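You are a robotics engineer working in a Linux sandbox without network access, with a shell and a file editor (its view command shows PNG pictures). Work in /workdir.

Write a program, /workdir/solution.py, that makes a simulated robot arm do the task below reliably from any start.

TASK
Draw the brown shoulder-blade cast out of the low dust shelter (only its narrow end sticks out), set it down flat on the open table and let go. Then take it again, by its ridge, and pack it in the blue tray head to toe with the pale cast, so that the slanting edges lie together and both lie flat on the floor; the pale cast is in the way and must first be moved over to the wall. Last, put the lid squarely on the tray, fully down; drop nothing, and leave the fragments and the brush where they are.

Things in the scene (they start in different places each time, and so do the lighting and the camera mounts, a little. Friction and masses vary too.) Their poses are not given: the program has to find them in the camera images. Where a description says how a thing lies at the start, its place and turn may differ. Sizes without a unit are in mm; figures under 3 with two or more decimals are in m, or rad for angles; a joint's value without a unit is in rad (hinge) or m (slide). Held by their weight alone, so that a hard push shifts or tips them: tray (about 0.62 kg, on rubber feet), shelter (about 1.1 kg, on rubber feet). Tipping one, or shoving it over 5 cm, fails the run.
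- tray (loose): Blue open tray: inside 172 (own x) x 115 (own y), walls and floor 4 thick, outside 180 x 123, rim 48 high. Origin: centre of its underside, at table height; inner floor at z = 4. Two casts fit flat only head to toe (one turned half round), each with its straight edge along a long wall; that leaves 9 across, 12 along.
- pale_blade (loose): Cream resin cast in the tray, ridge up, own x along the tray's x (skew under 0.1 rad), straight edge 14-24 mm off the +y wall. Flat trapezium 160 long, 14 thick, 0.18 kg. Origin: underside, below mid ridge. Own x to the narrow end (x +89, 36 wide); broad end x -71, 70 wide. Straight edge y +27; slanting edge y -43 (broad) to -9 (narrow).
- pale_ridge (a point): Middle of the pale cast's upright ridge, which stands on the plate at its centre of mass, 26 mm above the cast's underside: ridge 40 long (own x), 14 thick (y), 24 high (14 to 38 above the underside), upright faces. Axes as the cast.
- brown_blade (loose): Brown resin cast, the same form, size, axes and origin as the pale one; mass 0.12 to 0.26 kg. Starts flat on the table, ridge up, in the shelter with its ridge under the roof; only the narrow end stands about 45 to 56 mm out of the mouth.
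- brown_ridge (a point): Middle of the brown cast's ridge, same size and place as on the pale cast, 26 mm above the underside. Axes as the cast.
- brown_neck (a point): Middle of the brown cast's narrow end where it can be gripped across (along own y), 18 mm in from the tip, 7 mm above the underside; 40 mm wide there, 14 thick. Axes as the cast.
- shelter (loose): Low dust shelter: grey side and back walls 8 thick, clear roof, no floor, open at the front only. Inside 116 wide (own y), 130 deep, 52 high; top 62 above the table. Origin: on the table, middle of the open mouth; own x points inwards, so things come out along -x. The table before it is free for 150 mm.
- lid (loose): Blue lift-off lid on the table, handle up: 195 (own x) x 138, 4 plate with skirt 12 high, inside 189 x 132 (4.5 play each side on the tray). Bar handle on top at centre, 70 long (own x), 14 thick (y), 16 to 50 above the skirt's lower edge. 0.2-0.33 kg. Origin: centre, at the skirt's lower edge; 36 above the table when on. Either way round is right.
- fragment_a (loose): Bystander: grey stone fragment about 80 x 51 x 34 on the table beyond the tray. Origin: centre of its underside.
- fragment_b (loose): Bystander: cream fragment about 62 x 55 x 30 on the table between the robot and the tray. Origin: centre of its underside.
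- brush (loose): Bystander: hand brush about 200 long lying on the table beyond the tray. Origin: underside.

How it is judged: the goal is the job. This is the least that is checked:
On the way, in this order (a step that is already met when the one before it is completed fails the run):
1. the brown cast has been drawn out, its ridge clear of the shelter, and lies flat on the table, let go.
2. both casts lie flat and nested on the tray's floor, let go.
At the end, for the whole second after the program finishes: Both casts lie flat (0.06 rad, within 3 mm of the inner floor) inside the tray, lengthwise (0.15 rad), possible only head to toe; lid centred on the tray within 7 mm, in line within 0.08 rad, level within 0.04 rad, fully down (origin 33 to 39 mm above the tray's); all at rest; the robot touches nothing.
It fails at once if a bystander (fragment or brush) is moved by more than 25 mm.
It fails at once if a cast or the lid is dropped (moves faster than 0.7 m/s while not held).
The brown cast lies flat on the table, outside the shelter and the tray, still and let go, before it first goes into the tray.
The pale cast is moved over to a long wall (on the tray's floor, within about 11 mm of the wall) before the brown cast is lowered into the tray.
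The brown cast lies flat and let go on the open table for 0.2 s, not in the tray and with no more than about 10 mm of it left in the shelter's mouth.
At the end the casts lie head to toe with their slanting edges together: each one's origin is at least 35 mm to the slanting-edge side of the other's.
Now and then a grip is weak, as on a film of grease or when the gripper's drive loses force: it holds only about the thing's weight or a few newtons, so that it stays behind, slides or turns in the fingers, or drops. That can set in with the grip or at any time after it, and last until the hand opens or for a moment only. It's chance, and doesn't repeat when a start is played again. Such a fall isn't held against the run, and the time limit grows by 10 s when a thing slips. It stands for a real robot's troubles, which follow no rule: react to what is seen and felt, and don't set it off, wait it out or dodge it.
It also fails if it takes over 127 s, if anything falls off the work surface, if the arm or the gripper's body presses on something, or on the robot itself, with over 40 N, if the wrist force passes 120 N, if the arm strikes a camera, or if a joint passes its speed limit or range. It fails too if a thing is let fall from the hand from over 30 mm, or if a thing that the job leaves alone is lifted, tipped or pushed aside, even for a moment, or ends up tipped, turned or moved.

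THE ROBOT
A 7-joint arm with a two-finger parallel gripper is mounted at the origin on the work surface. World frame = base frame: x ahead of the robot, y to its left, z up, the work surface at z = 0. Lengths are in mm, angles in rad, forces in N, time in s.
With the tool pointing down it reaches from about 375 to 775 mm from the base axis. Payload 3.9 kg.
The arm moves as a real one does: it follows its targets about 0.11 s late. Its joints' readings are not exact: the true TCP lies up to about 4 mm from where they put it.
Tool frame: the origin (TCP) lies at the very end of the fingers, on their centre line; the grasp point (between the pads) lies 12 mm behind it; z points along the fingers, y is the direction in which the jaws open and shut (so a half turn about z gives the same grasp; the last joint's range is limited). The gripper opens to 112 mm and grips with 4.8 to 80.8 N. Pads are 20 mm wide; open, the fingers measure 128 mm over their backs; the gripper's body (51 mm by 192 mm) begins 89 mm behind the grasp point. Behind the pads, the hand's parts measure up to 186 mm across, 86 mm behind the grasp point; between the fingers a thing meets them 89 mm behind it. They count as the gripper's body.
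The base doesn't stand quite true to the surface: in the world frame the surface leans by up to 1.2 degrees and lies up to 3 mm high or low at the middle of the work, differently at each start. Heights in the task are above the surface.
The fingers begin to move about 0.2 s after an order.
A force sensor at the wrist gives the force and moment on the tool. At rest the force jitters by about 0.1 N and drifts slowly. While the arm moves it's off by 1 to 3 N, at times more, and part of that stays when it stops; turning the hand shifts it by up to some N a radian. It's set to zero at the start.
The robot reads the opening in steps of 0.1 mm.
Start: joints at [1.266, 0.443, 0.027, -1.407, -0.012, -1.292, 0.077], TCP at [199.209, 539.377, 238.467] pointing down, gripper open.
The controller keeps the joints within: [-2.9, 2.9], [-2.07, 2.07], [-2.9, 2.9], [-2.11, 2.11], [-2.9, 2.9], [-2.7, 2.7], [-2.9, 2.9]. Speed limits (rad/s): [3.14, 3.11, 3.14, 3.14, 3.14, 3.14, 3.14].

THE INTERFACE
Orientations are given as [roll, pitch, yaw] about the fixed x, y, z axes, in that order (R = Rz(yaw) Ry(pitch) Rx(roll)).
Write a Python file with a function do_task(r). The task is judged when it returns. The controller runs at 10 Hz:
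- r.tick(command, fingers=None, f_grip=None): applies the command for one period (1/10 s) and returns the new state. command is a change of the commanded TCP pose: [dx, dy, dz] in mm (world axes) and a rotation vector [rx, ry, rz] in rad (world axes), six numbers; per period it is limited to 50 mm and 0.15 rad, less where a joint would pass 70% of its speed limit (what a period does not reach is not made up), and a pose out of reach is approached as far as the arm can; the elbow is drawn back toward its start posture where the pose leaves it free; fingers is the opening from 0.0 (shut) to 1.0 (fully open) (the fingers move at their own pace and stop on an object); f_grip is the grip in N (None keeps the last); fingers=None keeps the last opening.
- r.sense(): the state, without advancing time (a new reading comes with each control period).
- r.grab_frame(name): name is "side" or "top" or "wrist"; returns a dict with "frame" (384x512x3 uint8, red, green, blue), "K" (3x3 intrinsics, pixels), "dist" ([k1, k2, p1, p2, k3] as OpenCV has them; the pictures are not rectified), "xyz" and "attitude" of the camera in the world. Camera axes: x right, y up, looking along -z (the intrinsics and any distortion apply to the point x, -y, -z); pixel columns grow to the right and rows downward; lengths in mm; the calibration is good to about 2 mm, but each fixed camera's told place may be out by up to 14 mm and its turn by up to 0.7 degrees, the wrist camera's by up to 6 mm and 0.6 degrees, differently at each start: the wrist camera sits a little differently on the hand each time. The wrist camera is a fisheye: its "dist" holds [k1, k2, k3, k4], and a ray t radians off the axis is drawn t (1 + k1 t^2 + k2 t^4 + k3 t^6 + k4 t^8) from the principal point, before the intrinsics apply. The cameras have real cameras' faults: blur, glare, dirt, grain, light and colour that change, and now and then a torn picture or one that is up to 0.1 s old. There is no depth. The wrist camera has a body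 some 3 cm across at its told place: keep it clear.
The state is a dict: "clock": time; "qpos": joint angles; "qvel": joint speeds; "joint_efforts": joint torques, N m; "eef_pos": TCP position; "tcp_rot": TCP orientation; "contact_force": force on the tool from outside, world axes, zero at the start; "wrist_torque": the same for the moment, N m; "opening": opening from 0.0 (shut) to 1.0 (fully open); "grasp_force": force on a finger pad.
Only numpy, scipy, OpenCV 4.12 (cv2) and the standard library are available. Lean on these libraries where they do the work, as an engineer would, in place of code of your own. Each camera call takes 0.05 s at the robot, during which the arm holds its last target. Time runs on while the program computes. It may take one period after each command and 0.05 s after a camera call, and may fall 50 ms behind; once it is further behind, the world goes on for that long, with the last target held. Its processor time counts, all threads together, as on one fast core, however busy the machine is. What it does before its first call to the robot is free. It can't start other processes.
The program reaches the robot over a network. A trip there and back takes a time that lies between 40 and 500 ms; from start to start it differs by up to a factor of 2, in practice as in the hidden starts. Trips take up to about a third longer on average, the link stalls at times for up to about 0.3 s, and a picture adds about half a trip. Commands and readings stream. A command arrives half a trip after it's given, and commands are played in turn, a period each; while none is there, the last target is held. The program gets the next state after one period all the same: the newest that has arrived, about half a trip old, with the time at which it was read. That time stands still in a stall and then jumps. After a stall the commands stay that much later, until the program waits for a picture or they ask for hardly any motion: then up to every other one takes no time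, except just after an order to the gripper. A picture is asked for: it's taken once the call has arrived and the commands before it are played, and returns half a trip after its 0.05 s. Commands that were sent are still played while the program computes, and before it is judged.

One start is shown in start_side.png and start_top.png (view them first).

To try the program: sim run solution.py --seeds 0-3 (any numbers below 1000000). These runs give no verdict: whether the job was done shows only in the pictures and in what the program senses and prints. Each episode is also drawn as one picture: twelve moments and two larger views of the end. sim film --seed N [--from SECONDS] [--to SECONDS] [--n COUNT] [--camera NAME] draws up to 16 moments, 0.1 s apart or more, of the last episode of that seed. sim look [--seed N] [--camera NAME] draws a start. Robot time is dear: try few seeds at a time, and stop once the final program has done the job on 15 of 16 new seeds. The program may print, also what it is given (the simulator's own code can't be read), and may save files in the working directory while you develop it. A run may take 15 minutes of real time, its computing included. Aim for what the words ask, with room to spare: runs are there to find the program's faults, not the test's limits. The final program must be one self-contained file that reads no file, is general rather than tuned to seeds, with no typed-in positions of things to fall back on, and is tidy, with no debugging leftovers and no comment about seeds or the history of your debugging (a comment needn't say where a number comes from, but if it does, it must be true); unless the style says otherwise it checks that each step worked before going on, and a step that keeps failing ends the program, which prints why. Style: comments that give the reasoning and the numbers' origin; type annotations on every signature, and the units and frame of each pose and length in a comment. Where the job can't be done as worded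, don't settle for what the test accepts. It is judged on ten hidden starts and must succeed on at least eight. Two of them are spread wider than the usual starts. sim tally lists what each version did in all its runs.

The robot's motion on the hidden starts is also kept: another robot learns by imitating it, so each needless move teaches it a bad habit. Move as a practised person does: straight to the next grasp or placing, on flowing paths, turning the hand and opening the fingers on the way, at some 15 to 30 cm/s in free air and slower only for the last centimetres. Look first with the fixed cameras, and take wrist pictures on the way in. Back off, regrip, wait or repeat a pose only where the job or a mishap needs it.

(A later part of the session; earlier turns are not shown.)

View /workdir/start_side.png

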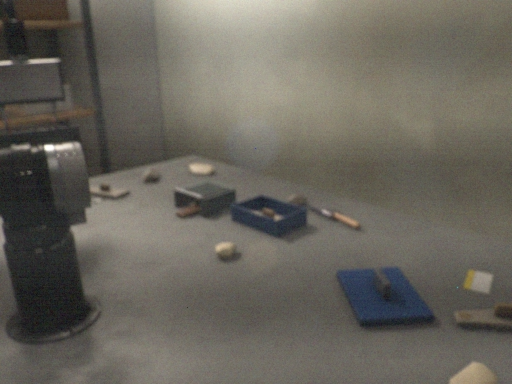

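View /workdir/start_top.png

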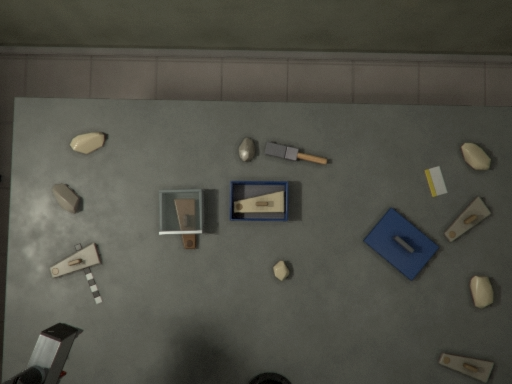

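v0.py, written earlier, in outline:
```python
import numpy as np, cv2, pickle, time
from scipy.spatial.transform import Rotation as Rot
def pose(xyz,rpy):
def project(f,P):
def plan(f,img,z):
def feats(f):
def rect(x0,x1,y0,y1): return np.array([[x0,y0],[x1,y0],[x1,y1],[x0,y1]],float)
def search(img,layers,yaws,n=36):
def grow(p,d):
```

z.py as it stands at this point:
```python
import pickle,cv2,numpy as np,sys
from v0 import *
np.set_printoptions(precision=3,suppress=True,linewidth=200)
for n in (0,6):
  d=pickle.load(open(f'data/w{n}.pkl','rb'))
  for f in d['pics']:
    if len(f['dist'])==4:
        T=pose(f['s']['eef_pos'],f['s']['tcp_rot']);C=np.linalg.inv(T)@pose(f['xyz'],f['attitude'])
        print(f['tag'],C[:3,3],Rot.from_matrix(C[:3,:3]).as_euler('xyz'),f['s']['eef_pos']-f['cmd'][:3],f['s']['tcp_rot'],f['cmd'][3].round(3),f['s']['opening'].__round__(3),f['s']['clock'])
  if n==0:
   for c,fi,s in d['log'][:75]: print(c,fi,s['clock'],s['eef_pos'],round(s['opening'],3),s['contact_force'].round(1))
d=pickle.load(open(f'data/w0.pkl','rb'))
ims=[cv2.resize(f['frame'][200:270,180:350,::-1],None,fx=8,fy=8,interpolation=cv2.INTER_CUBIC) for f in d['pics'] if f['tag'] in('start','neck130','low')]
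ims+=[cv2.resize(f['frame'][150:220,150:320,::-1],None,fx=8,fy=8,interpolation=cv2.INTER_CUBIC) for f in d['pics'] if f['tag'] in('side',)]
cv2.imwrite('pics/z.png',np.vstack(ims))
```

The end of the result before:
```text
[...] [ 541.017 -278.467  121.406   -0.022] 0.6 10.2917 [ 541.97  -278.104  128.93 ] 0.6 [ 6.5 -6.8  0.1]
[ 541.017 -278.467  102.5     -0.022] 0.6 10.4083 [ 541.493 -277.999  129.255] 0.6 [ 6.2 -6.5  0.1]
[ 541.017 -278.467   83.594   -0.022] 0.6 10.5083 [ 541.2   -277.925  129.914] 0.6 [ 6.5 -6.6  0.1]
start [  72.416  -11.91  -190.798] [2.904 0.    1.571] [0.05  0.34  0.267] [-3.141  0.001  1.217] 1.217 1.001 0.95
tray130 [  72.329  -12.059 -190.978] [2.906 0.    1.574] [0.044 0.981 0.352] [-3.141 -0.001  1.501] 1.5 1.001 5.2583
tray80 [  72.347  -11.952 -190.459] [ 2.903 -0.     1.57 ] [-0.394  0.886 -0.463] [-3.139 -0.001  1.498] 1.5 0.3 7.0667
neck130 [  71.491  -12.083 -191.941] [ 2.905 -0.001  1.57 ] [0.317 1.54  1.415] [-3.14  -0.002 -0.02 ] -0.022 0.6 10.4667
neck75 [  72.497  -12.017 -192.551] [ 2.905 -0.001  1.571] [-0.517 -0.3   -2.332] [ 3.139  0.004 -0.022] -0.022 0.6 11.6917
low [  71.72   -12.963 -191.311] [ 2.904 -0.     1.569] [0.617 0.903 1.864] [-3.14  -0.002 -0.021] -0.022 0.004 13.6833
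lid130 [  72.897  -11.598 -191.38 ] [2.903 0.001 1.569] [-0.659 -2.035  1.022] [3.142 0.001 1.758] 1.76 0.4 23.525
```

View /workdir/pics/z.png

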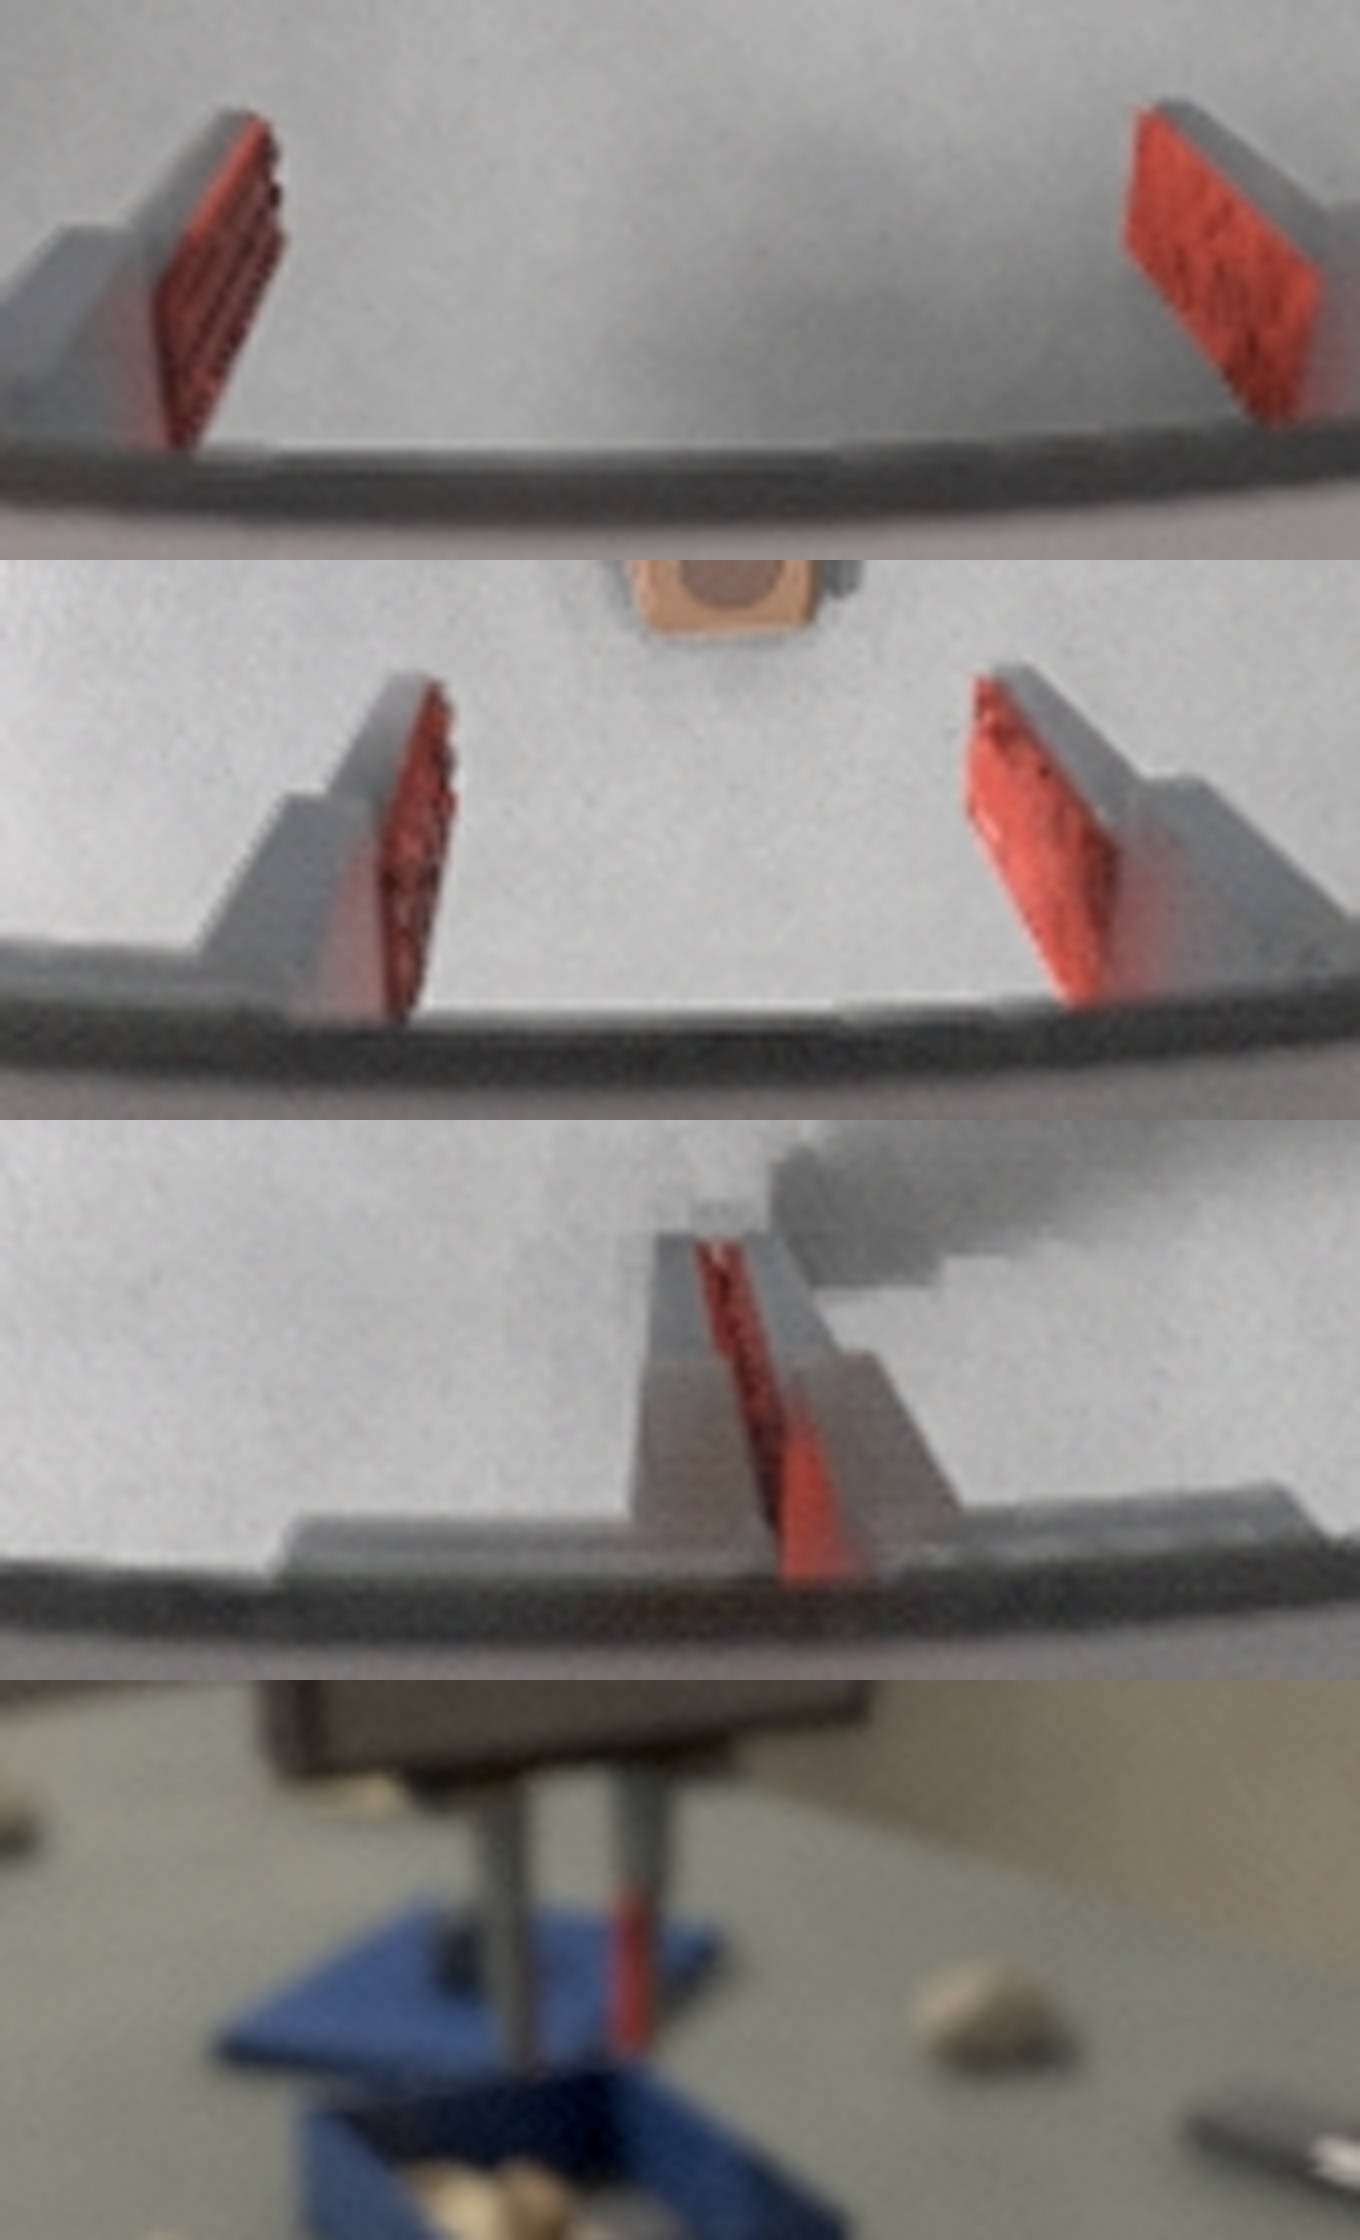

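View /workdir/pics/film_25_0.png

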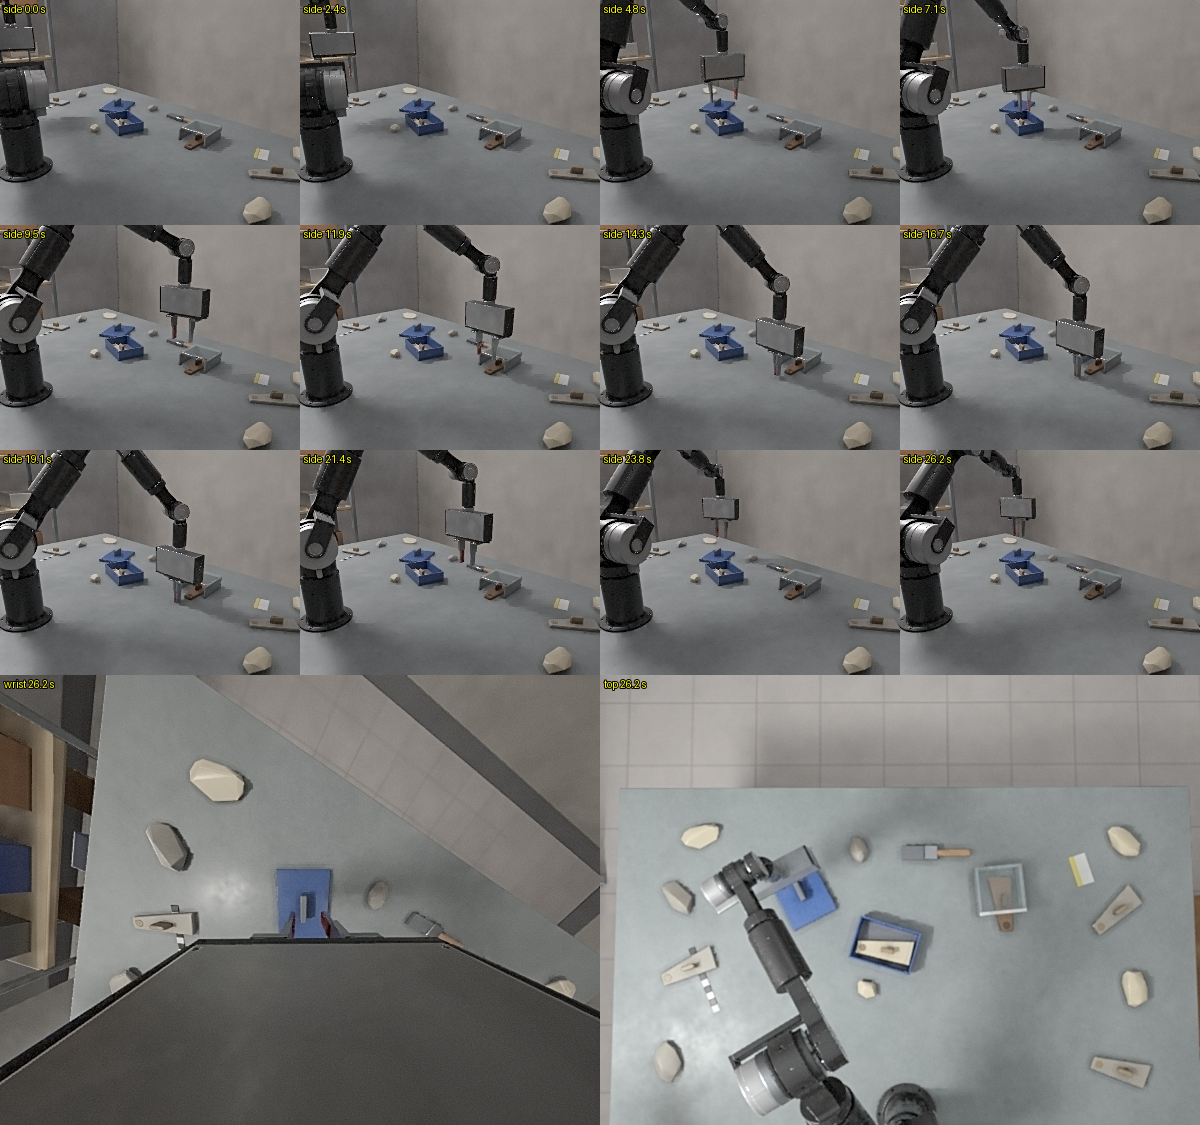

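```bash
cd /workdir; for s in $(seq 0 29); do p=$(sim look --seed $s --camera wrist | awk '{print $2}'); mv $p data/lw$s.png; done
cat > z.py <<'E'
import pickle,cv2,numpy as np,sys
from v0 import *
f=pickle.load(open('data/w0.pkl','rb'))['pics'][1]
H=pose(f['s']['eef_pos'],f['s']['tcp_rot'])
ims=[]
for s in range(12):
    im=cv2.resize(cv2.imread(f'data/lw{s}.png')[200:275,95:445],None,fx=4,fy=4,interpolation=cv2.INTER_CUBIC)
    def line(a,b):
        P=np.linspace(a,b,20)@H[:3,:3].T+H[:3,3]; uv=(project(f,P)-[95,200]+.5)*4-.5
        cv2.polylines(im,[(uv*16).round().astype(np.int32)],False,(0,255,0),1,cv2.LINE_AA,4)
    for y in(-56,56):
        line([10,y,0],[-10,y,0]);line([10,y,0],[10,y,-45]);line([-10,y,0],[-10,y,-45]);line([10,y,-45],[-10,y,-45])
    line([25.5,-96,-101],[25.5,96,-101])
    for y in (-96,96): line([25.5,y,-101],[25.5,y,-160])
    ims.append(im)
cv2.imwrite('pics/z.png',np.vstack(ims[:7]))
E
python3 z.py
```

View /workdir/pics/z.png

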